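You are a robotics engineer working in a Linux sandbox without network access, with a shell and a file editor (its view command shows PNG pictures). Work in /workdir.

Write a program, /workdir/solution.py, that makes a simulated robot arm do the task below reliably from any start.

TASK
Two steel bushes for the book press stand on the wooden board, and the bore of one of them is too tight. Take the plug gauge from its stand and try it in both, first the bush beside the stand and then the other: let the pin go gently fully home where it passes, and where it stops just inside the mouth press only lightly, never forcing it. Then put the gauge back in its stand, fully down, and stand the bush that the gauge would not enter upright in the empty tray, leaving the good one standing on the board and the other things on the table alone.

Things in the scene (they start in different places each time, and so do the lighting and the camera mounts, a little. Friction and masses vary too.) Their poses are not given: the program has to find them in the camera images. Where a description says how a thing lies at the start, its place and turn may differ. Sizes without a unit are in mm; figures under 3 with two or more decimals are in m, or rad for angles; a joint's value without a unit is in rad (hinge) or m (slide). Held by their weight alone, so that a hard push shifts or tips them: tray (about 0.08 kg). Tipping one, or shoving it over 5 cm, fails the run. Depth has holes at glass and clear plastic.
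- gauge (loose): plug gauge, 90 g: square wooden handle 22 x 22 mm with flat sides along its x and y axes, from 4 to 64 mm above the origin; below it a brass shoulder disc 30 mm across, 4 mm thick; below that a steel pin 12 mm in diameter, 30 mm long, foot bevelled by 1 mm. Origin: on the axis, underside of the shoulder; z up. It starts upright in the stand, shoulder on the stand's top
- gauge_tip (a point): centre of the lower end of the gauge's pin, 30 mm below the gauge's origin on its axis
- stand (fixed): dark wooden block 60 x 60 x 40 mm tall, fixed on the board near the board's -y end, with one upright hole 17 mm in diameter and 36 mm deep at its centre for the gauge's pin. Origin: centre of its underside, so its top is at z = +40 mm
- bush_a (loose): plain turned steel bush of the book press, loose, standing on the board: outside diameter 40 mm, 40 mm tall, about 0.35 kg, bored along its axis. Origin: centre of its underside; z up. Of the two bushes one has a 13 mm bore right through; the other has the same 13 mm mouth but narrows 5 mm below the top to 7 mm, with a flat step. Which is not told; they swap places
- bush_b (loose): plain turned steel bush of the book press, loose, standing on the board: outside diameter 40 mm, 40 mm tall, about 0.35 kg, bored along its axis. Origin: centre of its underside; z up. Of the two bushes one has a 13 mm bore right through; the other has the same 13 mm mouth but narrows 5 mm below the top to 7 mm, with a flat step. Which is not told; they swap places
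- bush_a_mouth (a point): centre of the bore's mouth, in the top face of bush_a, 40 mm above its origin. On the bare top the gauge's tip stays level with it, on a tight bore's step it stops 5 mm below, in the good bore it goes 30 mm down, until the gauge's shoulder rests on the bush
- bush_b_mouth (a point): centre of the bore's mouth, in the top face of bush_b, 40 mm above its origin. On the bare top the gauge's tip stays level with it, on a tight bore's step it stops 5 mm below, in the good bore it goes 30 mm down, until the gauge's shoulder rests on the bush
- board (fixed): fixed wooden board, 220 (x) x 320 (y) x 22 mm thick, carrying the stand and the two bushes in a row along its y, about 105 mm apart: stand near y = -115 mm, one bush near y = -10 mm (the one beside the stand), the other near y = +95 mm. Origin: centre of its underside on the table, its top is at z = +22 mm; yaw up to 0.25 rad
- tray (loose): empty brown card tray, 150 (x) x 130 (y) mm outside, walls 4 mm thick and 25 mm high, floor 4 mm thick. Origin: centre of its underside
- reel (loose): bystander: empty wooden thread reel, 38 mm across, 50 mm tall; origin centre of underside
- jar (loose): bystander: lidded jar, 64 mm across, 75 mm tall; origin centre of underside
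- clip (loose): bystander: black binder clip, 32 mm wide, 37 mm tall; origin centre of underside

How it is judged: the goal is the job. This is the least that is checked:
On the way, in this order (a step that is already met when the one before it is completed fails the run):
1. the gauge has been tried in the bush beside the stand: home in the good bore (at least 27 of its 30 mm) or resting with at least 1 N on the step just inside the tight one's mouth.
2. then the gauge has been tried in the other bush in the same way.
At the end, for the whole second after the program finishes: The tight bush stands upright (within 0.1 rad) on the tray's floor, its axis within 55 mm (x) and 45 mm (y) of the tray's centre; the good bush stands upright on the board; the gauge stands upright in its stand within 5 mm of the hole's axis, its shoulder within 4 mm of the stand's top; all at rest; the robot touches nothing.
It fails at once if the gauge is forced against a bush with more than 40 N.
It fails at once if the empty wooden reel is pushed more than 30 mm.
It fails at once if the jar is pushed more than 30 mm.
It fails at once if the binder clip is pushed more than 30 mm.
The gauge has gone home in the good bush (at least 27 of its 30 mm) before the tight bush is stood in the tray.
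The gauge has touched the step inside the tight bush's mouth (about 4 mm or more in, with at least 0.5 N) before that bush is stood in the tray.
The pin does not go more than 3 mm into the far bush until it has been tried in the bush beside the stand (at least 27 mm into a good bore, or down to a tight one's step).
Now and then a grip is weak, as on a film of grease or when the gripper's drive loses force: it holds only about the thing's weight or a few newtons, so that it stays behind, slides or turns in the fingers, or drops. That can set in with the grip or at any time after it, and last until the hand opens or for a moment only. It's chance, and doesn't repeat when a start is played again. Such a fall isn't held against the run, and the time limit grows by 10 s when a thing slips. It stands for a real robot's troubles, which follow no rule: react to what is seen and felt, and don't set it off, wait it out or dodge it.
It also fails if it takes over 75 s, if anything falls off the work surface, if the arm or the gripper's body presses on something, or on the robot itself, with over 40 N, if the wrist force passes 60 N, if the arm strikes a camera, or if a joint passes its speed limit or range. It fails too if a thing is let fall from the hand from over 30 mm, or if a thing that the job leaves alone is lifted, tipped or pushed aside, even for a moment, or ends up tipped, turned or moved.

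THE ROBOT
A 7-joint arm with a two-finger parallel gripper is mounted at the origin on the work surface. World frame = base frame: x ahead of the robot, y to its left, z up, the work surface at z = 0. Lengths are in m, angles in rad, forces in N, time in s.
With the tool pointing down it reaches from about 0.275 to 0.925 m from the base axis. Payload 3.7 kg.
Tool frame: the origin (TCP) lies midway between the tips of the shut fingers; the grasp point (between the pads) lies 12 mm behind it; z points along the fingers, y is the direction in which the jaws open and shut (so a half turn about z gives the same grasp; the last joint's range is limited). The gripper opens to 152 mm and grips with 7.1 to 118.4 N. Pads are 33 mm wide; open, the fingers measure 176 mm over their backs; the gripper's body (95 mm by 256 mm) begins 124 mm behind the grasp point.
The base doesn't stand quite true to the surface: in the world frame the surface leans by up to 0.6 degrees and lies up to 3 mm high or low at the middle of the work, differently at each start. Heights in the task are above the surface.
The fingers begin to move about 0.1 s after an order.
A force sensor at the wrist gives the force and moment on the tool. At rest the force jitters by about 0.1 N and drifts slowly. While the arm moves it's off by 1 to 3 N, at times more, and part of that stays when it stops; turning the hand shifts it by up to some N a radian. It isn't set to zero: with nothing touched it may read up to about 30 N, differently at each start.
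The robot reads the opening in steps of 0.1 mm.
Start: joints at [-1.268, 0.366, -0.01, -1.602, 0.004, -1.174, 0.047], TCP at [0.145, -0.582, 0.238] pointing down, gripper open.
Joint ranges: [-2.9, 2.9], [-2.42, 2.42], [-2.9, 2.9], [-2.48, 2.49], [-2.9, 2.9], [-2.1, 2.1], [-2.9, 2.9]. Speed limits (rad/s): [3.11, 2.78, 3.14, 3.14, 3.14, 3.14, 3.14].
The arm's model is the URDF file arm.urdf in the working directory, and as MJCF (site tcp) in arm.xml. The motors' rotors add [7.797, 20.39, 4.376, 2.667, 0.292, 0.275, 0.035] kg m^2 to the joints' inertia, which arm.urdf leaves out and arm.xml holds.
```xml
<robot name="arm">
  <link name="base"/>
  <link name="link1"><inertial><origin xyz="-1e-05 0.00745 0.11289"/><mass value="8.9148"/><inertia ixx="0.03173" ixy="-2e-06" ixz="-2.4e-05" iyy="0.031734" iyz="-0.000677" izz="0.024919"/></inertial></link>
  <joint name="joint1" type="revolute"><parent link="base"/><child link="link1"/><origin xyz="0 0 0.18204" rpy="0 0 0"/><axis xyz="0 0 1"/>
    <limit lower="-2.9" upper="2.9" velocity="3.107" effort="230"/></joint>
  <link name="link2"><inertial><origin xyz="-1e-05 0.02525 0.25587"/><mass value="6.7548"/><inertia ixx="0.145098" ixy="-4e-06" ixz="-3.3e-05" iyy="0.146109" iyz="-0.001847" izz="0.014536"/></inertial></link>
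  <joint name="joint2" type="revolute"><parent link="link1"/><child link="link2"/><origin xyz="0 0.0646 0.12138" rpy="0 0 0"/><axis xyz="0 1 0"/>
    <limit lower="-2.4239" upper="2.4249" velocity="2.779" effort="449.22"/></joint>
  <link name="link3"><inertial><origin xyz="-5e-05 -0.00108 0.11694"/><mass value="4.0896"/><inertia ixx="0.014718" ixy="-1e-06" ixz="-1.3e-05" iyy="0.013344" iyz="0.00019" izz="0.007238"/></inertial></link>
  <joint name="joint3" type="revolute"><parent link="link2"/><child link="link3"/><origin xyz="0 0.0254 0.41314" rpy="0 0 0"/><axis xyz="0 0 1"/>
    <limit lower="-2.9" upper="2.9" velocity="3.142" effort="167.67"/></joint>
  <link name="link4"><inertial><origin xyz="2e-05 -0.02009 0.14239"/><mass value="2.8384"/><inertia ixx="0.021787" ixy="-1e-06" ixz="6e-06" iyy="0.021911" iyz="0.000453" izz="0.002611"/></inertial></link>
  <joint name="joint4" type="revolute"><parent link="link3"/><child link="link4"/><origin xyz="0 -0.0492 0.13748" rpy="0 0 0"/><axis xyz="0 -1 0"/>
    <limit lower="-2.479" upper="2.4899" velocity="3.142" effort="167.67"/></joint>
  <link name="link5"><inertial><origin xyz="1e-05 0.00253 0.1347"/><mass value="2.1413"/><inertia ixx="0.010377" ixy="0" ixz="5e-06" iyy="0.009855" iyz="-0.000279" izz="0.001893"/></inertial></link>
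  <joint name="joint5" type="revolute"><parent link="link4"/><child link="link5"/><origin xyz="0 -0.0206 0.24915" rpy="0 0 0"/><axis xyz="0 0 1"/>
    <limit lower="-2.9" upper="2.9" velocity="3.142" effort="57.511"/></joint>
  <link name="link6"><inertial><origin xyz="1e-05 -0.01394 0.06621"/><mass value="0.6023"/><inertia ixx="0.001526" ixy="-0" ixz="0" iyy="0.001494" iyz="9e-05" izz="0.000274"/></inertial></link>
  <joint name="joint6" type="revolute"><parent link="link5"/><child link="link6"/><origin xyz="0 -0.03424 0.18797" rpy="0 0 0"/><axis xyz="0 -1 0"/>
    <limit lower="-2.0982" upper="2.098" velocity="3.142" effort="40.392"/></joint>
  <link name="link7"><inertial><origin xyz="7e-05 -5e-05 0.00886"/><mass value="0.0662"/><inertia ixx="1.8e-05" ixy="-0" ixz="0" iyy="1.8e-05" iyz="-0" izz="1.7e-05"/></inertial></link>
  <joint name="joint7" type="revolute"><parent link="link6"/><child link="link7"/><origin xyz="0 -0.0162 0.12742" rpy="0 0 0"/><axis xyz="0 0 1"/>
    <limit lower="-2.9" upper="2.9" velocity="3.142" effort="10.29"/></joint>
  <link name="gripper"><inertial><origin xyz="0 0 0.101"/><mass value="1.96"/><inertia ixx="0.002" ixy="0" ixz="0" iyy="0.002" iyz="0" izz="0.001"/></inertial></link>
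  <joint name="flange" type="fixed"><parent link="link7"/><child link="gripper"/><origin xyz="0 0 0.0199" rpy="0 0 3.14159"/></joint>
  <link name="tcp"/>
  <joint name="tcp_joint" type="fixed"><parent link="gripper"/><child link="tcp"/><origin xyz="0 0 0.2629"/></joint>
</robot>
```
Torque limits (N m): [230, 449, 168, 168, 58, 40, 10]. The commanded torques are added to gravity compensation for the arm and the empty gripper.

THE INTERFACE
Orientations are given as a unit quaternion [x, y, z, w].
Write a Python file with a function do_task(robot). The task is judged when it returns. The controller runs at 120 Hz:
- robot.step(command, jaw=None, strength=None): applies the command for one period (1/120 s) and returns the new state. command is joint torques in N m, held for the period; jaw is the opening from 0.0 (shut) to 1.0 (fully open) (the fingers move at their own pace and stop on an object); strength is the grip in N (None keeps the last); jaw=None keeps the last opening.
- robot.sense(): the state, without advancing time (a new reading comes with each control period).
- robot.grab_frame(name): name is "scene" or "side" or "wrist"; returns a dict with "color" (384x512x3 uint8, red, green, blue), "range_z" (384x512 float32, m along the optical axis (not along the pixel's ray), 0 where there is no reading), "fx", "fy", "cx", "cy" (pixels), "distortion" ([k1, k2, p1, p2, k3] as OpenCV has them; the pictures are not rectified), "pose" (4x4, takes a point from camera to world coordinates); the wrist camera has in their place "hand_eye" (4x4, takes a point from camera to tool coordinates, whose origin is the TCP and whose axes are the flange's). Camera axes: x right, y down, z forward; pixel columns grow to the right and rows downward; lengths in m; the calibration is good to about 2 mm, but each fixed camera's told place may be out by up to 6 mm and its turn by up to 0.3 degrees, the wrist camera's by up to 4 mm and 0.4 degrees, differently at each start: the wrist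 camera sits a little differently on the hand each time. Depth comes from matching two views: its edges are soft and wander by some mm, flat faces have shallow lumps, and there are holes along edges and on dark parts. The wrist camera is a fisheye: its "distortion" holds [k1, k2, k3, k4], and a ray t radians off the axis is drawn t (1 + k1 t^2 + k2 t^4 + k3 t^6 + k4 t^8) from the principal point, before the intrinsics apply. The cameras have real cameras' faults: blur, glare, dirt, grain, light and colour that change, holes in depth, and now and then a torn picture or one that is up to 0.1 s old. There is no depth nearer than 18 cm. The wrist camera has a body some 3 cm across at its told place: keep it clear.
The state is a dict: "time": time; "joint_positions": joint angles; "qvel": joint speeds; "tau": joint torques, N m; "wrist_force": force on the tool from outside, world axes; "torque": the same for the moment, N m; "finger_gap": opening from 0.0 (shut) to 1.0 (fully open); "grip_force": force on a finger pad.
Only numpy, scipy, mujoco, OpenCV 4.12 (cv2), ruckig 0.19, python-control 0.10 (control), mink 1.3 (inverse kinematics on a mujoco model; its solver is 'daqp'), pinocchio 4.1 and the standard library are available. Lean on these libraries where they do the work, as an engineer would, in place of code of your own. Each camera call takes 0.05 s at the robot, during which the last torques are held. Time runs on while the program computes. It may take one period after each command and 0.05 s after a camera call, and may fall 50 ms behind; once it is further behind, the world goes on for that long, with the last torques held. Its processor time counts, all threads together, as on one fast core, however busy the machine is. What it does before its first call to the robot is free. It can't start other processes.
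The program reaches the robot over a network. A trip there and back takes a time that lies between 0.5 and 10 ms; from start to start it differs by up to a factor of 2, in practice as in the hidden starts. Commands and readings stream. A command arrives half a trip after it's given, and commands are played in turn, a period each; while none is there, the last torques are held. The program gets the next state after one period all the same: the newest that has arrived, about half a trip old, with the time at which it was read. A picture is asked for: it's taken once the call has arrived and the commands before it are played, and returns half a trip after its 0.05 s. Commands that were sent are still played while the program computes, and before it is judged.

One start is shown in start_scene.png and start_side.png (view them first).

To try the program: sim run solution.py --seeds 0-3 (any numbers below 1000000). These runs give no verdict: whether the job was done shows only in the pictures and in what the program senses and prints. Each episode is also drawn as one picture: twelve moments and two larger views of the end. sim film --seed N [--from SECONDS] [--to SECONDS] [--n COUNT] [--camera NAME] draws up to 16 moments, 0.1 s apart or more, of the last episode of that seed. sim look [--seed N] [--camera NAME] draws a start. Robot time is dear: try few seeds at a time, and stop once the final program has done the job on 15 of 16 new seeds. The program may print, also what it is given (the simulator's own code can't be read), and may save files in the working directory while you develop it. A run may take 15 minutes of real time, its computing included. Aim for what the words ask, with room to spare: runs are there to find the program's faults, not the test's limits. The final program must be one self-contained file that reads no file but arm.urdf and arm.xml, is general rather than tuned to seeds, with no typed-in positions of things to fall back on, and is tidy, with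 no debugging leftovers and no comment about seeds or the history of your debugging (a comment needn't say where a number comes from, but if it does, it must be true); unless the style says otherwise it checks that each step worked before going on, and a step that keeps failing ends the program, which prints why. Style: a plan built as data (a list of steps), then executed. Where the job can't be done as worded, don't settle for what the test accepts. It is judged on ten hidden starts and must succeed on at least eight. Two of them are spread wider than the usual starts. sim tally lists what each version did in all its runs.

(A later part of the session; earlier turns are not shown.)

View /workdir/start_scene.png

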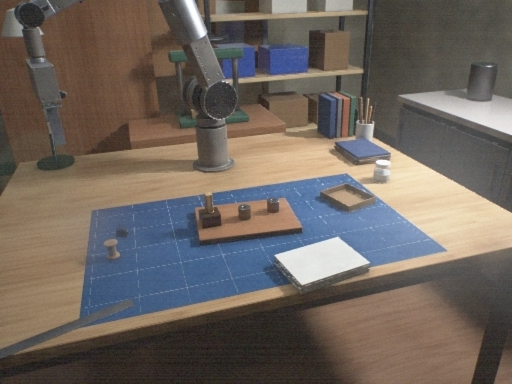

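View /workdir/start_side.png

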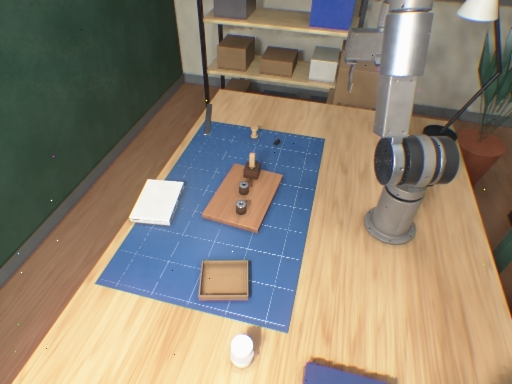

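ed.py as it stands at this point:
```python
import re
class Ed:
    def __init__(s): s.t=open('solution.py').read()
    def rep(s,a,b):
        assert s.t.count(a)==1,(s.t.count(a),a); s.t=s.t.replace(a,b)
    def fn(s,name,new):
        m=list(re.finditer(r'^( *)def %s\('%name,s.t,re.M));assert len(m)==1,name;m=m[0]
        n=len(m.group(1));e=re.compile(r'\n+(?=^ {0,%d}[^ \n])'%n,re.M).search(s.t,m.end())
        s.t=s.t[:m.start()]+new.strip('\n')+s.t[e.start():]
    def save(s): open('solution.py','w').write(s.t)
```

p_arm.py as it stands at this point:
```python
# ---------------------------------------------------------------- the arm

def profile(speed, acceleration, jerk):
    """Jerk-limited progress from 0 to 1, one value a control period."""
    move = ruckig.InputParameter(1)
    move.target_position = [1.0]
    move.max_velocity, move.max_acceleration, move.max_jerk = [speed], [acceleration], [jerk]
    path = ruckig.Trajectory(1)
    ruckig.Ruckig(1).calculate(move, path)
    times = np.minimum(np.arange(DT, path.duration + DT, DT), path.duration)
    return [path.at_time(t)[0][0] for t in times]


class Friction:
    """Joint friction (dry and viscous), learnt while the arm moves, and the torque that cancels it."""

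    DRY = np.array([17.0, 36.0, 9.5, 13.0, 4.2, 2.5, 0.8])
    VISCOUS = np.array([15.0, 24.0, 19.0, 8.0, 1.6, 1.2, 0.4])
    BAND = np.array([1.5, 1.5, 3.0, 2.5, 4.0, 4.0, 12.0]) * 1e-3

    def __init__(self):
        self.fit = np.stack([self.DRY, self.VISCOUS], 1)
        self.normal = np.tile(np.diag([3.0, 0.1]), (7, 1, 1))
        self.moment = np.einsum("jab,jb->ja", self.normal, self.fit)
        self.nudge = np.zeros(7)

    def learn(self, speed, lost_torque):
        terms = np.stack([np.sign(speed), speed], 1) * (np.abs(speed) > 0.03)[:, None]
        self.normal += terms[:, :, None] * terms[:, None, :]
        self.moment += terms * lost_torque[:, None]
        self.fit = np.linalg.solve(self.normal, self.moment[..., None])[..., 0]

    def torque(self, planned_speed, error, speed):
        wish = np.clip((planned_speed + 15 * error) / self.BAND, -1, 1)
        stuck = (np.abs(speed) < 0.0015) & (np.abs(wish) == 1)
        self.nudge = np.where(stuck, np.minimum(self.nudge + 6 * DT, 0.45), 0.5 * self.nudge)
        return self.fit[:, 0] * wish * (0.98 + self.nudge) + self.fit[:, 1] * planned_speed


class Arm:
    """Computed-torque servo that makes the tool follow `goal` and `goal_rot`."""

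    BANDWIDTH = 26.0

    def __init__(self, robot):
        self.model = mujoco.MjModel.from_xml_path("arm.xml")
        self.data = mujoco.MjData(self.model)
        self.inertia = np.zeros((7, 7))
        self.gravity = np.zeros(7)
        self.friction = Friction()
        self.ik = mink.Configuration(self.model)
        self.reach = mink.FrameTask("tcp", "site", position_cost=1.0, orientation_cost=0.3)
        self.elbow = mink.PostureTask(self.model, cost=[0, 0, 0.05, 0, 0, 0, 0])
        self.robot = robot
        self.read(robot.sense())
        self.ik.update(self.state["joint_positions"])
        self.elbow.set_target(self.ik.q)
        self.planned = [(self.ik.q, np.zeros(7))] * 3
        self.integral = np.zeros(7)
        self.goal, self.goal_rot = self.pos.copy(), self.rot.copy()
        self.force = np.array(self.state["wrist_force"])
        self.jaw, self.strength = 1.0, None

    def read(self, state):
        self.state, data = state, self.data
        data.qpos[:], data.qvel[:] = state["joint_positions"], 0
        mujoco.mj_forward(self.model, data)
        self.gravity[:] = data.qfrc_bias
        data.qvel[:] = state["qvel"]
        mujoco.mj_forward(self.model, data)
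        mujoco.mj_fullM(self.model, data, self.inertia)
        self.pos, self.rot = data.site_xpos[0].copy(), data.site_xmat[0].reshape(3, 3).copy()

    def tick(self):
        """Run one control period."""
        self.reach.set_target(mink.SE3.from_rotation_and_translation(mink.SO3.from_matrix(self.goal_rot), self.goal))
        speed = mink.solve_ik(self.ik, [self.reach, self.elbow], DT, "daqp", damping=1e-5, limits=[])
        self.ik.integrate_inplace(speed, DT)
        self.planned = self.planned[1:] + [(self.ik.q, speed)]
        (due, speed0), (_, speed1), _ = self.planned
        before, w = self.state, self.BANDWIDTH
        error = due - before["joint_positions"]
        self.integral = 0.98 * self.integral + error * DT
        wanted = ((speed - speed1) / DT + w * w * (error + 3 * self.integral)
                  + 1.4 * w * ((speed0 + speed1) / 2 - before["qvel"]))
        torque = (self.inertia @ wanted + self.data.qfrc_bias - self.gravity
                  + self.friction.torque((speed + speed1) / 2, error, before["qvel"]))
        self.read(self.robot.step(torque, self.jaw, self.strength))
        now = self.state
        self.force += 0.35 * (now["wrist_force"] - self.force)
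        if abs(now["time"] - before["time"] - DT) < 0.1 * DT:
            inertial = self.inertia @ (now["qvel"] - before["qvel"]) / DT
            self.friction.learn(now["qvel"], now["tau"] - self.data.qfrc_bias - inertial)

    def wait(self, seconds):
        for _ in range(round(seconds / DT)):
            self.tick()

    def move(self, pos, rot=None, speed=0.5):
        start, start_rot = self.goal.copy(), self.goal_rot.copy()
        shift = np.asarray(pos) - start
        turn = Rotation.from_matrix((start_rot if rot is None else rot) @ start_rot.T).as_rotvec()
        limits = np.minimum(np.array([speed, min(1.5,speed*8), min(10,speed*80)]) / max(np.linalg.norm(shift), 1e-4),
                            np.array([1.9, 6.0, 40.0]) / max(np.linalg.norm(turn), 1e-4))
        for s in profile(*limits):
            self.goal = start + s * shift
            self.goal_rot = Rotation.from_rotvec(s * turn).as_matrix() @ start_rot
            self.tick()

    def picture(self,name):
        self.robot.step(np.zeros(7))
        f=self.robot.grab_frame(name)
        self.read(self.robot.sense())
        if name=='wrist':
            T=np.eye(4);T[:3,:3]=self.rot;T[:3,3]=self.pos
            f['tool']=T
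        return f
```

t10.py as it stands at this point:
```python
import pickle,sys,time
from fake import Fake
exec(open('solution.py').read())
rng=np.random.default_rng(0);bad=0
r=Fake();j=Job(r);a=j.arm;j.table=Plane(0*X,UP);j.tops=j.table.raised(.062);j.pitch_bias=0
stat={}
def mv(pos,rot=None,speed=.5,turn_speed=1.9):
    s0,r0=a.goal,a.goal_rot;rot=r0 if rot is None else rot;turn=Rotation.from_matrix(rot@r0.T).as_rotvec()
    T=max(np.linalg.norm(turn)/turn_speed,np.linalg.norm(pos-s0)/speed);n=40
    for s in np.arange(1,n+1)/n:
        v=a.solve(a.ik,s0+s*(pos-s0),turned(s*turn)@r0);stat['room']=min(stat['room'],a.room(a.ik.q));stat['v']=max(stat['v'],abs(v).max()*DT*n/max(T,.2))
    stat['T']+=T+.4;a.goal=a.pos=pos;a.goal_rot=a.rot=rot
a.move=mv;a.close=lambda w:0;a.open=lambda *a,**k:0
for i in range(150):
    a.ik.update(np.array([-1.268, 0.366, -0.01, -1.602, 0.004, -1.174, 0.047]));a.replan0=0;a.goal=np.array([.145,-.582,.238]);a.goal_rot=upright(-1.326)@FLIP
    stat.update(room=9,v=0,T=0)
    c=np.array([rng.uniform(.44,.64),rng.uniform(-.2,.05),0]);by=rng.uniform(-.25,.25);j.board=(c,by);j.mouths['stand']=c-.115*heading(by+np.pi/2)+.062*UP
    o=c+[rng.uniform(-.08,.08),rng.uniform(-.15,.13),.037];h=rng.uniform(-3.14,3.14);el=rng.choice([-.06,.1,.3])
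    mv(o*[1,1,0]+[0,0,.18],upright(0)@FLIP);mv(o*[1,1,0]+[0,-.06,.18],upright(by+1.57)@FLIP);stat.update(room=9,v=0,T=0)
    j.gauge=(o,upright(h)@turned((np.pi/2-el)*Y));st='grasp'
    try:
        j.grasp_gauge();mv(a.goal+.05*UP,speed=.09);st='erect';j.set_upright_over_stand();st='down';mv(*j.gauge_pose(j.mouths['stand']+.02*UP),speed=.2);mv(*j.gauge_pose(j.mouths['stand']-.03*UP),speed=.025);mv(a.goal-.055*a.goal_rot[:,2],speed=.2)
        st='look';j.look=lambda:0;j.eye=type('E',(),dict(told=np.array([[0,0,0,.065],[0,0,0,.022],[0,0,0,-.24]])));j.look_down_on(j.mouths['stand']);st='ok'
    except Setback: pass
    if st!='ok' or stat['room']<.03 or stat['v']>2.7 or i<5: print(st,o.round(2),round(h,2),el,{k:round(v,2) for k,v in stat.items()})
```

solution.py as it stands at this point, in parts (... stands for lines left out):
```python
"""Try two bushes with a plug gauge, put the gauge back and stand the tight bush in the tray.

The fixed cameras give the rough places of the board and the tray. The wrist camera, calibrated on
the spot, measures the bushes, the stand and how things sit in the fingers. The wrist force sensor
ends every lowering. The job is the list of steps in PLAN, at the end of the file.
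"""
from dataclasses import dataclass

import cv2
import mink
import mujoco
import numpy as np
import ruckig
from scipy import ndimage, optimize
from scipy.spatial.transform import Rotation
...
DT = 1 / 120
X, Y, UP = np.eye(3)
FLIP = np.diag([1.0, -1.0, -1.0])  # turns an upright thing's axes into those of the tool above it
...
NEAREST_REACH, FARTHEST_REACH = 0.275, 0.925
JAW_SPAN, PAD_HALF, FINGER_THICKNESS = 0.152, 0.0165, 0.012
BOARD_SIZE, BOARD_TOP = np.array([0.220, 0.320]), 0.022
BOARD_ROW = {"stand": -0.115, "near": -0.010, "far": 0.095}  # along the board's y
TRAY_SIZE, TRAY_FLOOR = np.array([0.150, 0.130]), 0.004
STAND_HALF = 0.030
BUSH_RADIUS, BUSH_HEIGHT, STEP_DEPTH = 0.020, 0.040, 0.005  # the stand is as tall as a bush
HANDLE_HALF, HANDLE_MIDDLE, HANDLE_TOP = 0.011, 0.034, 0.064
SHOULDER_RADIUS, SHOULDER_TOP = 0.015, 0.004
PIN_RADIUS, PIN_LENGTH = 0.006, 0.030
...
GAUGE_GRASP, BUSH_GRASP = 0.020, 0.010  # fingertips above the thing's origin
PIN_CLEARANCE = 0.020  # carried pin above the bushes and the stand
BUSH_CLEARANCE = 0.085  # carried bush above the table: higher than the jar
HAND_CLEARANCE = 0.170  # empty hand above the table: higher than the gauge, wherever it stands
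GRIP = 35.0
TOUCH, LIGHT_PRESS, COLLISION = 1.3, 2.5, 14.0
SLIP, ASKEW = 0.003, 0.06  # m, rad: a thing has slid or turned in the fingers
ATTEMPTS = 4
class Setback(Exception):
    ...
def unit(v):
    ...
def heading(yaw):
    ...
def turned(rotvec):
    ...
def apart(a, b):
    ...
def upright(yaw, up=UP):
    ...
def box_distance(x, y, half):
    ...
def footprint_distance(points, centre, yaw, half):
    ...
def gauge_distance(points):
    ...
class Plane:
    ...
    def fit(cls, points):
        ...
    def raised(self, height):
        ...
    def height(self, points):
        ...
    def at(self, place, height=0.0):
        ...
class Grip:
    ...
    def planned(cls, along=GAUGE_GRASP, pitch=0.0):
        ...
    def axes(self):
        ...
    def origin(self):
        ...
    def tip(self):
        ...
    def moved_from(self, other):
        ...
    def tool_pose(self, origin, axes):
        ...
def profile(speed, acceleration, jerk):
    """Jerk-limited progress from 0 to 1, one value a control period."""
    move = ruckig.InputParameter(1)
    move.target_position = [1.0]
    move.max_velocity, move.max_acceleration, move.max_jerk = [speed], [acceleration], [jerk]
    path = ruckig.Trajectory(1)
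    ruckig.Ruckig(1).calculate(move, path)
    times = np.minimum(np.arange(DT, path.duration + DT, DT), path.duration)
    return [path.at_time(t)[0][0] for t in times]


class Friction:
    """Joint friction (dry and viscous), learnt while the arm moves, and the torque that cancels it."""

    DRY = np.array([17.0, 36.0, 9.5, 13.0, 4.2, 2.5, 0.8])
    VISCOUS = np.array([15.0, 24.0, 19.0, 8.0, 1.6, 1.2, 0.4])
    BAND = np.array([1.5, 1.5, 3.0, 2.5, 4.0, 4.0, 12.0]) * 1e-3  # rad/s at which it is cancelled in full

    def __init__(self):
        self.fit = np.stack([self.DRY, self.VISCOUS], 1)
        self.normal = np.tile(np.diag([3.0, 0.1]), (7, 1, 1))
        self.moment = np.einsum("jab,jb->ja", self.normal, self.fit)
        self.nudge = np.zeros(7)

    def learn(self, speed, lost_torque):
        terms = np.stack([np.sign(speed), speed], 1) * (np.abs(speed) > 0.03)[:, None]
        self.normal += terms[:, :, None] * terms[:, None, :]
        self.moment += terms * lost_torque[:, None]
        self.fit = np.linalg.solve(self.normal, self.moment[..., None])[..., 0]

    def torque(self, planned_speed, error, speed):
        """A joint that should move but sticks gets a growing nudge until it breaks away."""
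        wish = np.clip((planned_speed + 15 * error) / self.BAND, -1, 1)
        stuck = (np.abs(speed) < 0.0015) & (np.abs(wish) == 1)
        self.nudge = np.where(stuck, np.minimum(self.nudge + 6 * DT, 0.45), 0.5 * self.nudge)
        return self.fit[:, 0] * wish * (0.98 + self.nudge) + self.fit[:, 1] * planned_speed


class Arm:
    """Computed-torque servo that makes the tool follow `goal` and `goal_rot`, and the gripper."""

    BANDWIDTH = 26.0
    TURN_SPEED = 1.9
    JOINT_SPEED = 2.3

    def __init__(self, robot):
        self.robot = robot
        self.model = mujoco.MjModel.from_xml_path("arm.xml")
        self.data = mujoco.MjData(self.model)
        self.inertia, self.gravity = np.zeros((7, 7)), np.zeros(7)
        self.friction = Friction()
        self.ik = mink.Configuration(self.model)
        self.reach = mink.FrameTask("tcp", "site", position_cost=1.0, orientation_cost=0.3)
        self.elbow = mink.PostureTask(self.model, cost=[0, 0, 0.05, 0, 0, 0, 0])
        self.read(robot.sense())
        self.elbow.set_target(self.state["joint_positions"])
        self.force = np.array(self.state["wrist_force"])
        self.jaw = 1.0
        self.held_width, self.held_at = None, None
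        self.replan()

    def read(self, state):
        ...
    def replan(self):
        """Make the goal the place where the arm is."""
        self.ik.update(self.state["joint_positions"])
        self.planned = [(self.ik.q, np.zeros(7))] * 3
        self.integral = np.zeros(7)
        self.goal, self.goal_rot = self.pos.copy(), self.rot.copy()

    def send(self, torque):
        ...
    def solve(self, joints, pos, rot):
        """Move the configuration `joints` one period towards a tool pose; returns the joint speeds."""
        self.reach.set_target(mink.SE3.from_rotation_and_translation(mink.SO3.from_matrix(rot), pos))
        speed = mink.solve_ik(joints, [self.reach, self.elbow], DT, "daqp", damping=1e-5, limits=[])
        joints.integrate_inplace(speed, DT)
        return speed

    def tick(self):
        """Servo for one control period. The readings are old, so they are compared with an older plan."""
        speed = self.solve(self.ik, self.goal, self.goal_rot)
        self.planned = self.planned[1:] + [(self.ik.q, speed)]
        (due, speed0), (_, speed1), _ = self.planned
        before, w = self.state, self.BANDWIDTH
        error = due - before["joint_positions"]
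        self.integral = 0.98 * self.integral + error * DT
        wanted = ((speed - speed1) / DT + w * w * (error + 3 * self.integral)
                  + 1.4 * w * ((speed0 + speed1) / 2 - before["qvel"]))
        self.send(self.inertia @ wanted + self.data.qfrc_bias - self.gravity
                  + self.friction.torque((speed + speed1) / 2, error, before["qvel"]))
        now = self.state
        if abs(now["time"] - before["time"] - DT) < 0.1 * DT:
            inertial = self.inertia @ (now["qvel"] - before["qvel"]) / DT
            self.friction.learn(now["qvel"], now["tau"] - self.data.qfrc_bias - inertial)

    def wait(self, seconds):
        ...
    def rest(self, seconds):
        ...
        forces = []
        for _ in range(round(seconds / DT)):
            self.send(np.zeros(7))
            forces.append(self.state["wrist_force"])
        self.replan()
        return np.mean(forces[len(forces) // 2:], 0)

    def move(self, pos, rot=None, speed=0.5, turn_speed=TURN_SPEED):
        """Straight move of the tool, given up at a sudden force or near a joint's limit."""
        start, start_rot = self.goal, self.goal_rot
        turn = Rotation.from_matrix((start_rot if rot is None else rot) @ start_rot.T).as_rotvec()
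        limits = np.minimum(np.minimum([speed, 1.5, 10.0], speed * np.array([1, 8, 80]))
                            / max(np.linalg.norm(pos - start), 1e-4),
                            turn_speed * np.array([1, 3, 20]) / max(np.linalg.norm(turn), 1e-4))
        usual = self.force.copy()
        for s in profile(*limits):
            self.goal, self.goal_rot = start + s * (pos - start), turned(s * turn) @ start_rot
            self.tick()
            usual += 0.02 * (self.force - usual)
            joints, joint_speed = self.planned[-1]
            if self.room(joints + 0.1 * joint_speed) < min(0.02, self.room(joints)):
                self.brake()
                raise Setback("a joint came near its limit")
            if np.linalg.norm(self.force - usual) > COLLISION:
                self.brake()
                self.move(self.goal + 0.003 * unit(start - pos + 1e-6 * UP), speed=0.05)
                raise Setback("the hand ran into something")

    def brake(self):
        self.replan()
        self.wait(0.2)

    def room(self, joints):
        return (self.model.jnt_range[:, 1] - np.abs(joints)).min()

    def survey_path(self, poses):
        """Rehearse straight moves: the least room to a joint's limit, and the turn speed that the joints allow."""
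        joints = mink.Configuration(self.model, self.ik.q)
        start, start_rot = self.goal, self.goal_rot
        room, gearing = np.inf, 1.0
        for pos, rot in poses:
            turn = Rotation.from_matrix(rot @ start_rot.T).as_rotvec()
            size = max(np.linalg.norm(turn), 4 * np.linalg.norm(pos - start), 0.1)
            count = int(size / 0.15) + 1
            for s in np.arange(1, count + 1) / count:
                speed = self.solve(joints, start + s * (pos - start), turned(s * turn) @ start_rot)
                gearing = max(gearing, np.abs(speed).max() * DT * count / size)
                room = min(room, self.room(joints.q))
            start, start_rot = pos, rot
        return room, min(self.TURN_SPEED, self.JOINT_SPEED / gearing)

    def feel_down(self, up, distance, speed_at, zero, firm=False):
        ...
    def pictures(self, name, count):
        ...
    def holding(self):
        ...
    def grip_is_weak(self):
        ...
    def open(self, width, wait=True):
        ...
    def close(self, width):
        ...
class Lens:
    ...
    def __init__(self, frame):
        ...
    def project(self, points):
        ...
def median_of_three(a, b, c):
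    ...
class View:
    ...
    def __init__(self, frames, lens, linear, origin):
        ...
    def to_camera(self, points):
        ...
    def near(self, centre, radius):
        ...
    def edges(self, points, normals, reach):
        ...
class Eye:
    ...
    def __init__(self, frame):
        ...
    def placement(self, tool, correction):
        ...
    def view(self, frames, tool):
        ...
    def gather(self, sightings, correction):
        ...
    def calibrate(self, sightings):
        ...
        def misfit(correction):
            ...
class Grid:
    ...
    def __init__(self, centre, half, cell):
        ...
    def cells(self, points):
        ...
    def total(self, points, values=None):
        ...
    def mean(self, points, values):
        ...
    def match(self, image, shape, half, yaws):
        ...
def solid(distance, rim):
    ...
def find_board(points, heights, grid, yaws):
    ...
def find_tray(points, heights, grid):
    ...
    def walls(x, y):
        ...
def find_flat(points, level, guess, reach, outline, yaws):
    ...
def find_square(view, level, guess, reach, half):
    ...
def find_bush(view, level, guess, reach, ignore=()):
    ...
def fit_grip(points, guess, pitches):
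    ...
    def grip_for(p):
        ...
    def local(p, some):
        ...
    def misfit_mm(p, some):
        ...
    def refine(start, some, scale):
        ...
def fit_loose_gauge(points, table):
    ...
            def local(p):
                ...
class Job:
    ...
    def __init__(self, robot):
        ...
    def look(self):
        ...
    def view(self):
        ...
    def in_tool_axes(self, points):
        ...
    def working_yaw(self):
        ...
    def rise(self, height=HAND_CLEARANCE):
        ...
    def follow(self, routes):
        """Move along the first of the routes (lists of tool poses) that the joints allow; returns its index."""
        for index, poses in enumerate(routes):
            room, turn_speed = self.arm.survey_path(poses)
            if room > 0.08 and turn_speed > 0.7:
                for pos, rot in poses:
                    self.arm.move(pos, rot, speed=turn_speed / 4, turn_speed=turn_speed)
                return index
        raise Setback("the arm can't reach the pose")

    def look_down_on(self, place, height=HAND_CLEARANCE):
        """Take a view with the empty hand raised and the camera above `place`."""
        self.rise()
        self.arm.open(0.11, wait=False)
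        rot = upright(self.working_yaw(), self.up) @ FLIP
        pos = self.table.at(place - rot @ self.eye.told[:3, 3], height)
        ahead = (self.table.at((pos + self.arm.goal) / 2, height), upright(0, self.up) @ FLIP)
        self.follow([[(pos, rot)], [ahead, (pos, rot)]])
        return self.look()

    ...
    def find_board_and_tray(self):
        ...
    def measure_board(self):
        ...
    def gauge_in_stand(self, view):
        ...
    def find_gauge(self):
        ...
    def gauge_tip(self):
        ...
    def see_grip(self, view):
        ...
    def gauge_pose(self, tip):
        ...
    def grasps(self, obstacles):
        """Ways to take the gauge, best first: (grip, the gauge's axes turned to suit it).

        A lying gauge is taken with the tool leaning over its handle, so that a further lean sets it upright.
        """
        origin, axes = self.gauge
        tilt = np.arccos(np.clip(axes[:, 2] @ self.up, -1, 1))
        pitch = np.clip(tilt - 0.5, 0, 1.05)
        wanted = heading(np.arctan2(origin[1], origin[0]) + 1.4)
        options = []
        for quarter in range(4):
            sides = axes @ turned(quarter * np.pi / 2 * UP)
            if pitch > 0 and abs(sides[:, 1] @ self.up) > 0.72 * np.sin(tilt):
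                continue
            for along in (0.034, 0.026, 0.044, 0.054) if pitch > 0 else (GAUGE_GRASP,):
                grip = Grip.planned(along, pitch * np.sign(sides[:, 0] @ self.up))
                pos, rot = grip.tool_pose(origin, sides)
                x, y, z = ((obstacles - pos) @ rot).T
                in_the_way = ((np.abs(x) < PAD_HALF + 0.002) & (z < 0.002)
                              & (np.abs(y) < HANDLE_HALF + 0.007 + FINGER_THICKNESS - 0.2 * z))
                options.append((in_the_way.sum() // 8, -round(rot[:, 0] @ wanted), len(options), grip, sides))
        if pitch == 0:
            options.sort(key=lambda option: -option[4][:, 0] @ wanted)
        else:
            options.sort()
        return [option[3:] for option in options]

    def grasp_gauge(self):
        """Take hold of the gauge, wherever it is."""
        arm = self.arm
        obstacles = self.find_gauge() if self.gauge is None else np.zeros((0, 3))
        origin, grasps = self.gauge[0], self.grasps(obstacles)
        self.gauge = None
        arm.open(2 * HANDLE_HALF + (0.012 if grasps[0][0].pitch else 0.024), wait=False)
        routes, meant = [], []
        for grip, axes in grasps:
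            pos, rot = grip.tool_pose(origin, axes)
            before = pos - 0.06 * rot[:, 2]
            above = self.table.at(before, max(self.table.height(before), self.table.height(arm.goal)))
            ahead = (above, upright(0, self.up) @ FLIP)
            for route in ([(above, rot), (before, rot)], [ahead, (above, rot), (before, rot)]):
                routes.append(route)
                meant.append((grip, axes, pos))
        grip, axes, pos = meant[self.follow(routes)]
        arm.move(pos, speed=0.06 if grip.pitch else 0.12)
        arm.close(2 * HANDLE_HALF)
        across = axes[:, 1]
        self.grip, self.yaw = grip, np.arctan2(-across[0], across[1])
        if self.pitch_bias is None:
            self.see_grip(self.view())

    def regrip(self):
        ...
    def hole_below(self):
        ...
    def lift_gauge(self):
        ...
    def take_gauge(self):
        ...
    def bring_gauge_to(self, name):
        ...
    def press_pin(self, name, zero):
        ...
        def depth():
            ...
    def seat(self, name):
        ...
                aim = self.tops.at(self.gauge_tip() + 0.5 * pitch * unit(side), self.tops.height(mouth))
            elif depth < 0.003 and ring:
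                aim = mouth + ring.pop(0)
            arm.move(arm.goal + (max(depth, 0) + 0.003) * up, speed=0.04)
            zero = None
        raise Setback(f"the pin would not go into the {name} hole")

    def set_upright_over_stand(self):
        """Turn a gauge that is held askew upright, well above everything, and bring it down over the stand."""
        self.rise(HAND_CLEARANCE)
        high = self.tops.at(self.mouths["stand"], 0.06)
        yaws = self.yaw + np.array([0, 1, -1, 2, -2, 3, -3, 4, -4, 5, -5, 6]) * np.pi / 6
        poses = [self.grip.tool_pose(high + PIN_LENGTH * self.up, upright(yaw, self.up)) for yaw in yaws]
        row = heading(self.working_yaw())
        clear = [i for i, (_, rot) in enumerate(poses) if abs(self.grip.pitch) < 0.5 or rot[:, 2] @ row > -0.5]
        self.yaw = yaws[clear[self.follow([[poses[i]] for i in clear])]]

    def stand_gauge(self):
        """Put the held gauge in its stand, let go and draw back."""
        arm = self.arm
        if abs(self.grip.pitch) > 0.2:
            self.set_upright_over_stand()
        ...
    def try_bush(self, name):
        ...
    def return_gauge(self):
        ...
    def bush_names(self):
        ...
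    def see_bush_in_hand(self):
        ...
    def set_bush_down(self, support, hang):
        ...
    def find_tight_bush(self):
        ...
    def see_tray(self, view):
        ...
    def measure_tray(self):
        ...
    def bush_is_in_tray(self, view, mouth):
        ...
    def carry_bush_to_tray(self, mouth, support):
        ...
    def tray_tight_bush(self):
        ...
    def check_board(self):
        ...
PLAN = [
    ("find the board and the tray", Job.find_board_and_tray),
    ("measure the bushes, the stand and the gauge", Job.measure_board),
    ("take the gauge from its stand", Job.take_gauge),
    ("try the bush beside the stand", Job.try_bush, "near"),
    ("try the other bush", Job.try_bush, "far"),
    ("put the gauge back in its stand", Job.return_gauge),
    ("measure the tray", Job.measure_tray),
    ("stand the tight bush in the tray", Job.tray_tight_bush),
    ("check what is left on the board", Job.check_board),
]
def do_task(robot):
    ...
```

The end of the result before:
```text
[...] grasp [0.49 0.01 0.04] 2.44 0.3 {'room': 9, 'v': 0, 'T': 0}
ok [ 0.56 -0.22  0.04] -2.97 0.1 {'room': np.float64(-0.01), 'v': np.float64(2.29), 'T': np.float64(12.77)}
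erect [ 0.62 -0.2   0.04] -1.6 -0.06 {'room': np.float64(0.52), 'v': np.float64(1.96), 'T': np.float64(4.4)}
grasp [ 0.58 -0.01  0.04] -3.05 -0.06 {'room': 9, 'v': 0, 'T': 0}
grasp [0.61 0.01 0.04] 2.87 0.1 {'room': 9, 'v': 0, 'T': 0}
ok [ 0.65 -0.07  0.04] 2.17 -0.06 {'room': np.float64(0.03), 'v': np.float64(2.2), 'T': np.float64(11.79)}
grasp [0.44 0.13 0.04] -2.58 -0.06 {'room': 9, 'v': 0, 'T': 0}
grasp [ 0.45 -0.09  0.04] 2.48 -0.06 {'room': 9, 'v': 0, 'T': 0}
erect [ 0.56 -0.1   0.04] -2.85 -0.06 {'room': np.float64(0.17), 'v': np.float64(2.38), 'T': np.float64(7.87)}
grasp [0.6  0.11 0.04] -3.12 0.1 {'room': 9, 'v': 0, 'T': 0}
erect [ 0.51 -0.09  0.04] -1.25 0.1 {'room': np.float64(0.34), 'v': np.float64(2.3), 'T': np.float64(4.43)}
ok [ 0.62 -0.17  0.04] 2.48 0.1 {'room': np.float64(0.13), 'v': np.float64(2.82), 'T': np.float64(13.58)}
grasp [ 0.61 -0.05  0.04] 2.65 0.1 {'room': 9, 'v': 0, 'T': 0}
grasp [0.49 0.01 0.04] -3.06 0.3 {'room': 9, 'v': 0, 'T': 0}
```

```bash
cd /workdir; python - <<'E'
from ed import *
e=Ed()
e.rep('''    TURN_SPEED = 1.9
    JOINT_SPEED = 2.3
''','''    TURN_SPEED = 1.9
    SWING_SPEEDS = np.array([0.9, 0.9, 0.9, 0.9, 1.7, 1.7, 2.0])
    ELBOW = 2  # the joint that takes up the arm's redundancy
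''')
e.rep('''cost=[0, 0, 0.05, 0, 0, 0, 0])''','''cost=0.05 * np.eye(7)[self.ELBOW])''')
e.rep('''        self.elbow.set_target(self.state["joint_positions"])
''','')
e.rep('''        self.ik.update(self.state["joint_positions"])
''','''        self.ik.update(self.state["joint_positions"])
        self.elbow.set_target(self.ik.q)
''')
e.fn('solve','''
    def joint_speeds(self, joints, pos, rot):
        """The speeds that take the configuration `joints` to a tool pose in one period."""
        self.reach.set_target(mink.SE3.from_rotation_and_translation(mink.SO3.from_matrix(rot), pos))
        return mink.solve_ik(joints, [self.reach, self.elbow], DT, "daqp", damping=1e-5, limits=[])
''')
e.rep('''    def tick(self):
        """Servo for one control period. The readings are old, so they are compared with an older plan."""
        speed = self.solve(self.ik, self.goal, self.goal_rot)
''','''    def tick(self):
        self.servo(self.joint_speeds(self.ik, self.goal, self.goal_rot))

    def servo(self, speed):
        """Advance the plan by one period and track it. The readings are old, so they are held against an older plan."""
''')
e.rep('speed=0.5, turn_speed=TURN_SPEED):','speed=0.5):')
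e.rep('turn_speed * np.array([1, 3, 20])','self.TURN_SPEED * np.array([1, 3, 20])')
e.fn('survey_path','''
    def allows(self, start, poses):
        """Whether straight moves from the joint angles `start` keep clear of the limits and of singularities."""
        joints = mink.Configuration(self.model, start)
        self.elbow.set_target(start)
        for pos, rot in poses:
            tool = joints.get_transform_frame_to_world("tcp", "site")
            from_pos, from_rot = tool.translation().copy(), tool.rotation().as_matrix()
            turn = Rotation.from_matrix(rot @ from_rot.T).as_rotvec()
            seconds = max(np.linalg.norm(turn) / self.TURN_SPEED, np.linalg.norm(pos - from_pos) / 0.5, 0.02)
            count = int(seconds / 0.06) + 1
            for s in np.arange(1, count + 1) / count:
                speed = self.joint_speeds(joints, from_pos + s * (pos - from_pos), turned(s * turn) @ from_rot)
                joints.integrate_inplace(speed, DT)
                if self.room(joints.q) < 0.05 or np.abs(speed).max() * DT * count / seconds > 2.7:
                    return False
        return True

    def postures(self, pos, rot, elbows):
        """Joint angles that give a tool pose, for several places of the elbow and the wrist."""
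        for elbow, wrist in itertools.product(elbows, (0.0, -1.4, 1.4)):
            seed = np.array([np.arctan2(pos[1], pos[0]) - 0.7 * elbow, 0.4, elbow, -1.9, wrist, -0.8, 0.0])
            joints = mink.Configuration(self.model, seed)
            self.elbow.set_target(seed)
            for _ in range(20):
                step = self.joint_speeds(joints, pos, rot) * DT
                joints.update((joints.q + step / max(1, np.abs(step).max() / 0.6) + np.pi) % (2 * np.pi) - np.pi)
                if np.abs(step).max() < 1e-3:
                    if self.room(joints.q) > 0.1 and 0.25 < abs(joints.q[5]) < 1.8 and joints.q[3] < 0:
                        yield joints.q
                    break

    def swing_is_clear(self, end, floor):
        """Whether the tool stays above the height `floor`, and doesn't point up, on the way to these joint angles."""
        joints = mink.Configuration(self.model)
        for q in np.linspace(self.ik.q, end, 12):
            joints.update(q)
            tool = joints.get_transform_frame_to_world("tcp", "site")
            if tool.translation()[2] < floor or tool.rotation().as_matrix()[2, 2] > -0.25:
                return False
        return True

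    def swing(self, end):
        start = self.ik.q
        seconds = max(np.abs((end - start) / self.SWING_SPEEDS).max(), 0.05)
        for s in profile(*np.array([1, 2.5, 15]) / seconds):
            self.servo((start + s * (end - start) - self.ik.q) / DT)
        self.elbow.set_target(end)

    def travel(self, routes, floor):
        """Go to the first pose of a route, from where straight moves reach its others; returns the route's index.

        Earlier routes are preferred. Where a straight move won't do, the joints swing, above the height `floor`.
        """
        level_elbow = abs(self.ik.q[self.ELBOW]) < 0.1
        if level_elbow and self.allows(self.ik.q, routes[0]):
            self.move(*routes[0][0])
            return 0
        self.rest(0.05)
        self.move(self.goal + 0.04 * UP, speed=0.25)
        self.rest(0.05)
        options = []
        for index, ((pos, rot), *_) in enumerate(routes):
            elbows = (0.0,) if rot[2, 2] < -0.99 else (0.0, -0.7, 0.7)
            options += [(0.4 * index + np.abs((q - self.ik.q) / self.SWING_SPEEDS).max(), index, q)
                        for q in self.postures(pos + 0.04 * UP, rot, elbows)]
        for _, index, q in sorted(options, key=lambda option: option[0]):
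            if self.swing_is_clear(q, floor) and self.allows(q, routes[index]):
                self.swing(q)
                pos, self.goal_rot = routes[index][0]
                self.goal = pos + 0.04 * UP
                self.move(pos, speed=0.25)
                return index
        self.replan()
        raise Setback("the arm can't reach the pose")
''')
e.rep('from dataclasses','import itertools\nfrom dataclasses')
e.fn('follow','''
    def travel(self, routes):
        return self.arm.travel(routes, floor=HAND_CLEARANCE - 0.01)
''')
e.rep('''        ahead = (self.table.at((pos + self.arm.goal) / 2, height), upright(0, self.up) @ FLIP)
        self.follow([[(pos, rot)], [ahead, (pos, rot)]])
''','''        self.travel([[(pos, rot)]])
''')
a=e.t.index('        routes, meant = [], []');b=e.t.index('        arm.move(pos, speed=0.06 if')
e.t=e.t[:a]+'''        routes = []
        for grip, axes in grasps:
            pos, rot = grip.tool_pose(origin, axes)
            before = pos - 0.06 * rot[:, 2]
            above = self.table.at(before, max(self.table.height(before), self.table.height(arm.goal)))
            routes.append([(above, rot), (before, rot), (pos, rot)])
        chosen = self.travel(routes)
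        (grip, axes), (_, (before, _), (pos, _)) = grasps[chosen], routes[chosen]
        arm.move(before, speed=0.25)
'''+e.t[b:]
e.rep('return [option[3:] for option in options]','return [option[3:] for option in options[:4]]')
e.fn('set_upright_over_stand','''
    def set_upright_over_stand(self):
        """Turn a gauge that is held askew upright, well above everything, the hand leaning away from the bushes."""
        self.rise()
        mouth, away = self.mouths["stand"], 0 if self.grip.pitch < 0 else np.pi
        yaws = self.working_yaw() + away + np.array([0, 0.6, -0.6, 1.2, -1.2, 1.8])
        routes = [[self.grip.tool_pose(mouth + height * self.up, upright(yaw, self.up)) for height in (0.08, 0.0)]
                  for yaw in yaws]
        self.yaw = yaws[self.travel(routes)]
''')
e.save()
t=open('t10.py').read()
t=t.replace("v=a.solve(a.ik,s0+s*(pos-s0),turned(s*turn)@r0);","v=a.joint_speeds(a.ik,s0+s*(pos-s0),turned(s*turn)@r0);a.ik.integrate_inplace(v,DT);")
t=t.replace("a.move=mv;","""def sw(q):
    stat['T']+=np.abs((q-a.ik.q)/a.SWING_SPEEDS).max()+.55;a.ik.update(q);a.elbow.set_target(q)
a.swing=sw;a.rest=lambda t:a.elbow.set_target(a.ik.q);a.replan=lambda:0
a.move=mv;""").replace("a.replan0=0","a.elbow.set_target(a.ik.q);t0=time.time()").replace("{k:round(v,2) for k,v in stat.items()}","{k:round(float(v),2) for k,v in stat.items()},round(time.time()-t0,2),lean.round(2)").replace("st='down';","st='down';lean=a.rot[:,2];").replace("bad=0","lean=X").replace("i<5","i<10")
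open('t10.py','w').write(t)
E
python t10.py
```

```text
ok [ 0.49 -0.05  0.04] 2.59 0.1 {'room': -0.01, 'v': 2.78, 'T': 15.58} 0.15 [ 0.19  0.8  -0.56]
erect [ 0.64 -0.21  0.04] 2.24 0.1 {'room': 0.16, 'v': 1.13, 'T': 6.94} 0.14 [ 0.19  0.8  -0.56]
ok [ 0.5  -0.02  0.04] -1.26 0.1 {'room': -1.6, 'v': 4.17, 'T': 15.33} 0.13 [ 0.13  0.81 -0.56]
ok [ 0.47 -0.15  0.04] -0.73 0.1 {'room': 0.16, 'v': 2.42, 'T': 12.36} 0.04 [-0.07  0.82 -0.56]
ok [0.66 0.09 0.04] -0.7 0.3 {'room': -1.56, 'v': 3.09, 'T': 14.23} 0.1 [-0.06  0.69 -0.72]
ok [0.58 0.03 0.04] 2.73 -0.06 {'room': -0.07, 'v': 2.54, 'T': 15.71} 0.17 [ 0.08  0.86 -0.5 ]
ok [ 0.53 -0.11  0.04] -0.68 -0.06 {'room': 0.29, 'v': 2.52, 'T': 12.31} 0.04 [ 0.08  0.86 -0.5 ]
ok [0.54 0.03 0.04] -1.64 0.3 {'room': 0.36, 'v': 0.48, 'T': 15.74} 0.14 [ 0.14  0.68 -0.72]
ok [ 0.56 -0.21  0.04] 1.86 0.3 {'room': 0.3, 'v': 2.55, 'T': 12.26} 0.1 [ 0.06  0.69 -0.72]
ok [ 0.38 -0.09  0.04] -1.26 -0.06 {'room': -1.43, 'v': 3.92, 'T': 15.5} 0.14 [ 0.13  0.86 -0.5 ]
grasp [0.52 0.06 0.04] 3.11 0.3 {'room': 0.61, 'v': 0.47, 'T': 0.56} 0.07 [-0.15  0.68 -0.72]
erect [ 0.63 -0.09  0.04] 1.79 -0.06 {'room': 0.55, 'v': 0.47, 'T': 6.71} 0.14 [-0.15  0.68 -0.72]
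ok [0.53 0.03 0.04] 2.68 0.1 {'room': -0.05, 'v': 1.53, 'T': 17.32} 0.19 [-0.18  0.81 -0.56]
erect [ 0.56 -0.2   0.04] 1.46 -0.06 {'room': 0.55, 'v': 0.43, 'T': 6.73} 0.13 [ 0.01  0.7  -0.72]
ok [ 0.49 -0.03  0.04] 2.69 0.1 {'room': -0.09, 'v': 4.39, 'T': 17.06} 0.15 [ 0.2   0.8  -0.56]
grasp [ 0.43 -0.02  0.04] 2.93 -0.06 {'room': 0.44, 'v': 0.51, 'T': 0.56} 0.06 [ 0.2   0.8  -0.56]
ok [0.6  0.09 0.04] 2.39 0.1 {'room': 0.02, 'v': 1.59, 'T': 14.74} 0.12 [ 0.79  0.22 -0.56]
grasp [ 0.51 -0.21  0.04] 2.39 -0.06 {'room': 0.64, 'v': 0.44, 'T': 0.56} 0.07 [ 0.79  0.22 -0.56]
ok [0.61 0.13 0.04] -1.59 0.3 {'room': -1.41, 'v': 3.04, 'T': 12.63} 0.04 [-0.15  0.68 -0.72]
grasp [ 0.41 -0.07  0.04] 2.58 0.1 {'room': 0.44, 'v': 0.51, 'T': 0.56} 0.05 [-0.15  0.68 -0.72]
erect [ 0.52 -0.15  0.04] 1.42 -0.06 {'room': 0.5, 'v': 0.45, 'T': 6.77} 0.13 [ 0.46  0.73 -0.5 ]
grasp [ 0.52 -0.15  0.04] -0.02 -0.06 {'room': 0.73, 'v': 0.44, 'T': 0.56} 0.04 [ 0.01  0.87 -0.5 ]
erect [ 0.57 -0.13  0.04] 1.82 -0.06 {'room': 0.35, 'v': 0.65, 'T': 6.77} 0.13 [ 0.01  0.87 -0.5 ]
grasp [ 0.51 -0.07  0.04] 3.07 0.1 {'room': 0.63, 'v': 0.46, 'T': 0.56} 0.06 [ 0.01  0.87 -0.5 ]
grasp [0.68 0.02 0.04] 0.97 -0.06 {'room': 0.88, 'v': 0.4, 'T': 0.56} 0.04 [ 0.01  0.87 -0.5 ]
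ok [ 0.5  -0.01  0.04] -2.27 0.1 {'room': -1.53, 'v': 3.95, 'T': 12.7} 0.05 [ 0.2   0.8  -0.56]
grasp [ 0.64 -0.03  0.04] 3.01 0.1 {'room': 0.92, 'v': 0.41, 'T': 0.56} 0.08 [ 0.2   0.8  -0.56]
grasp [ 0.43 -0.05  0.04] -2.68 0.1 {'room': 0.46, 'v': 0.51, 'T': 0.56} 0.07 [-0.14  0.68 -0.72]
grasp [0.53 0.07 0.04] 0.43 -0.06 {'room': 0.65, 'v': 0.46, 'T': 0.56} 0.04 [ 0.44  0.7  -0.56]
ok [ 0.53 -0.04  0.04] -1.38 0.3 {'room': -1.38, 'v': 2.95, 'T': 15.21} 0.13 [-0.03  0.7  -0.72]
grasp [ 0.48 -0.21  0.04] 2.79 0.1 {'room': 0.7, 'v': 0.45, 'T': 0.56} 0.05 [ 0.01  0.87 -0.5 ]
grasp [ 0.6  -0.12  0.04] 0.36 -0.06 {'room': 0.89, 'v': 0.42, 'T': 0.56} 0.04 [ 0.01  0.87 -0.5 ]
grasp [ 0.44 -0.01  0.04] 2.66 0.1 {'room': 0.46, 'v': 0.51, 'T': 0.56} 0.06 [ 0.17  0.68 -0.72]
ok [ 0.52 -0.16  0.04] -1.53 0.3 {'room': -1.14, 'v': 2.85, 'T': 12.66} 0.04 [-0.11  0.69 -0.72]
ok [ 0.41 -0.07  0.04] -2.47 0.3 {'room': -1.12, 'v': 2.89, 'T': 13.79} 0.09 [-0.03  0.7  -0.72]
grasp [ 0.44 -0.17  0.04] 2.79 -0.06 {'room': 0.56, 'v': 0.48, 'T': 0.56} 0.06 [ 0.38  0.73 -0.56]
erect [0.61 0.09 0.04] 1.13 -0.06 {'room': 0.39, 'v': 0.43, 'T': 6.65} 0.13 [ 0.38  0.73 -0.56]
grasp [0.41 0.02 0.04] -2.54 0.3 {'room': 0.39, 'v': 0.53, 'T': 0.56} 0.07 [-0.08  0.82 -0.56]
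erect [0.64 0.1  0.04] 2.12 0.1 {'room': 0.59, 'v': 2.05, 'T': 5.09} 0.1 [-0.17  0.68 -0.72]
grasp [ 0.69 -0.05  0.04] -0.15 0.3 {'room': 0.86, 'v': 0.4, 'T': 0.56} 0.06 [ 0.11  0.82 -0.56]
erect [ 0.5  -0.07  0.04] 0.48 -0.06 {'room': 0.37, 'v': 0.47, 'T': 6.87} 0.13 [ 0.11  0.82 -0.56]
erect [0.5  0.13 0.04] 2.48 -0.06 {'room': 0.09, 'v': 1.47, 'T': 5.42} 0.09 [ 0.11  0.82 -0.56]
look [ 0.5  -0.14  0.04] -2.4 -0.06 {'room': 0.35, 'v': 1.22, 'T': 12.72} 0.1 [-0.12  0.86 -0.5 ]
ok [0.47 0.01 0.04] -1.94 0.1 {'room': -1.68, 'v': 4.14, 'T': 12.73} 0.04 [ 0.12  0.82 -0.56]
grasp [ 0.58 -0.03  0.04] 0.37 -0.06 {'room': 0.77, 'v': 0.43, 'T': 0.56} 0.04 [ 0.04  0.87 -0.5 ]
erect [ 0.64 -0.13  0.04] 2.15 0.1 {'room': 0.34, 'v': 2.63, 'T': 5.17} 0.09 [ 0.07  0.82 -0.56]
erect [0.65 0.02 0.04] 2.09 -0.06 {'room': 0.49, 'v': 2.41, 'T': 5.18} 0.1 [ 0.1   0.86 -0.5 ]
ok [0.53 0.02 0.04] -1.99 0.1 {'room': -1.6, 'v': 4.06, 'T': 12.71} 0.04 [ 0.02  0.82 -0.56]
erect [ 0.42 -0.08  0.04] 1.65 -0.06 {'room': 0.16, 'v': 0.62, 'T': 6.97} 0.13 [ 0.02  0.82 -0.56]
erect [0.58 0.05 0.04] 2.08 0.1 {'room': 0.4, 'v': 1.74, 'T': 5.16} 0.09 [ 0.02  0.82 -0.56]
ok [ 0.48 -0.17  0.04] -1.92 -0.06 {'room': -1.37, 'v': 3.62, 'T': 12.84} 0.04 [ 0.13  0.86 -0.5 ]
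erect [ 0.54 -0.11  0.04] 1.09 -0.06 {'room': 0.63, 'v': 0.44, 'T': 6.66} 0.12 [-0.03  0.87 -0.5 ]
ok [ 0.5  -0.15  0.04] -2.37 0.3 {'room': -1.29, 'v': 2.94, 'T': 13.91} 0.1 [-0.14  0.68 -0.72]
grasp [ 0.47 -0.2   0.04] -0.17 -0.06 {'room': 0.67, 'v': 0.45, 'T': 0.56} 0.04 [-0.14  0.68 -0.72]
look [ 0.45 -0.    0.04] -0.52 0.1 {'room': 0.49, 'v': 2.34, 'T': 13.05} 0.11 [ 0.11  0.82 -0.56]
grasp [ 0.53 -0.11  0.04] 2.69 0.3 {'room': 0.71, 'v': 0.44, 'T': 0.56} 0.07 [-0.07  0.82 -0.56]
erect [ 0.54 -0.21  0.04] 1.31 0.1 {'room': 0.57, 'v': 0.46, 'T': 6.62} 0.13 [-0.06  0.69 -0.72]
erect [ 0.57 -0.05  0.04] 1.58 -0.06 {'room': 0.57, 'v': 0.44, 'T': 6.74} 0.14 [-0.07  0.86 -0.5 ]
grasp [ 0.59 -0.14  0.04] 0.16 -0.06 {'room': 0.86, 'v': 0.42, 'T': 0.56} 0.04 [-0.07  0.86 -0.5 ]
erect [ 0.52 -0.26  0.04] 1.77 -0.06 {'room': 0.21, 'v': 0.94, 'T': 6.76} 0.13 [-0.11  0.69 -0.72]
ok [ 0.62 -0.2   0.04] -1.6 -0.06 {'room': 0.02, 'v': 2.05, 'T': 13.94} 0.05 [-0.03  0.87 -0.5 ]
grasp [ 0.58 -0.01  0.04] -3.05 -0.06 {'room': 0.77, 'v': 0.43, 'T': 0.56} 0.05 [ 0.55  0.61 -0.56]
ok [0.54 0.01 0.04] -1.89 0.3 {'room': -1.4, 'v': 2.98, 'T': 12.62} 0.04 [ 0.    0.7  -0.72]
grasp [0.61 0.01 0.04] 2.87 0.1 {'room': 0.85, 'v': 0.42, 'T': 0.56} 0.08 [ 0.    0.7  -0.72]
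ok [ 0.54 -0.01  0.04] -2.31 0.1 {'room': -1.47, 'v': 3.72, 'T': 12.7} 0.04 [ 0.13  0.81 -0.56]
erect [0.48 0.09 0.04] 1.99 0.1 {'room': 0.3, 'v': 1.72, 'T': 5.18} 0.09 [ 0.03  0.7  -0.72]
erect [ 0.65 -0.07  0.04] 2.17 -0.06 {'room': 0.35, 'v': 2.18, 'T': 5.32} 0.1 [ 0.03  0.7  -0.72]
grasp [0.44 0.13 0.04] -2.58 -0.06 {'room': 0.45, 'v': 0.51, 'T': 0.56} 0.05 [ 0.01  0.7  -0.72]
look [ 0.47 -0.27  0.04] -0.78 -0.06 {'room': 0.28, 'v': 2.51, 'T': 13.22} 0.11 [ 0.33  0.8  -0.5 ]
ok [ 0.59 -0.14  0.04] -2.62 0.3 {'room': -1.45, 'v': 3.2, 'T': 13.71} 0.09 [ 0.07  0.69 -0.72]
ok [0.64 0.02 0.04] -2.67 0.3 {'room': -1.64, 'v': 3.28, 'T': 12.6} 0.05 [ 0.11  0.69 -0.72]
grasp [ 0.45 -0.09  0.04] 2.48 -0.06 {'room': 0.52, 'v': 0.49, 'T': 0.56} 0.05 [ 0.03  0.82 -0.56]
grasp [0.6  0.11 0.04] -3.12 0.1 {'room': 0.82, 'v': 0.43, 'T': 0.56} 0.09 [ 0.47  0.73 -0.5 ]
erect [0.61 0.01 0.04] 2.1 0.3 {'room': 0.41, 'v': 2.04, 'T': 5.07} 0.09 [ 0.12  0.82 -0.56]
grasp [ 0.62 -0.17  0.04] 2.48 0.1 {'room': 0.91, 'v': 0.41, 'T': 0.56} 0.1 [ 0.12  0.82 -0.56]
erect [ 0.62 -0.12  0.04] 2.15 0.1 {'room': 0.3, 'v': 2.48, 'T': 5.18} 0.09 [-0.07  0.69 -0.72]
ok [0.46 0.   0.04] -2.01 0.1 {'room': -1.41, 'v': 3.7, 'T': 12.71} 0.05 [ 0.09  0.82 -0.56]
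grasp [ 0.61 -0.05  0.04] 2.65 0.1 {'room': 0.85, 'v': 0.42, 'T': 0.56} 0.1 [ 0.09  0.82 -0.56]
ok [ 0.54 -0.05  0.04] -1.31 0.1 {'room': -1.52, 'v': 3.58, 'T': 15.3} 0.14 [-0.02  0.83 -0.56]
grasp [0.49 0.01 0.04] -3.06 0.3 {'room': 0.55, 'v': 0.48, 'T': 0.56} 0.05 [ 0.11  0.86 -0.5 ]
erect [ 0.63 -0.16  0.04] 2.03 0.1 {'room': 0.37, 'v': 2.14, 'T': 5.21} 0.09 [ 0.25  0.65 -0.72]
```

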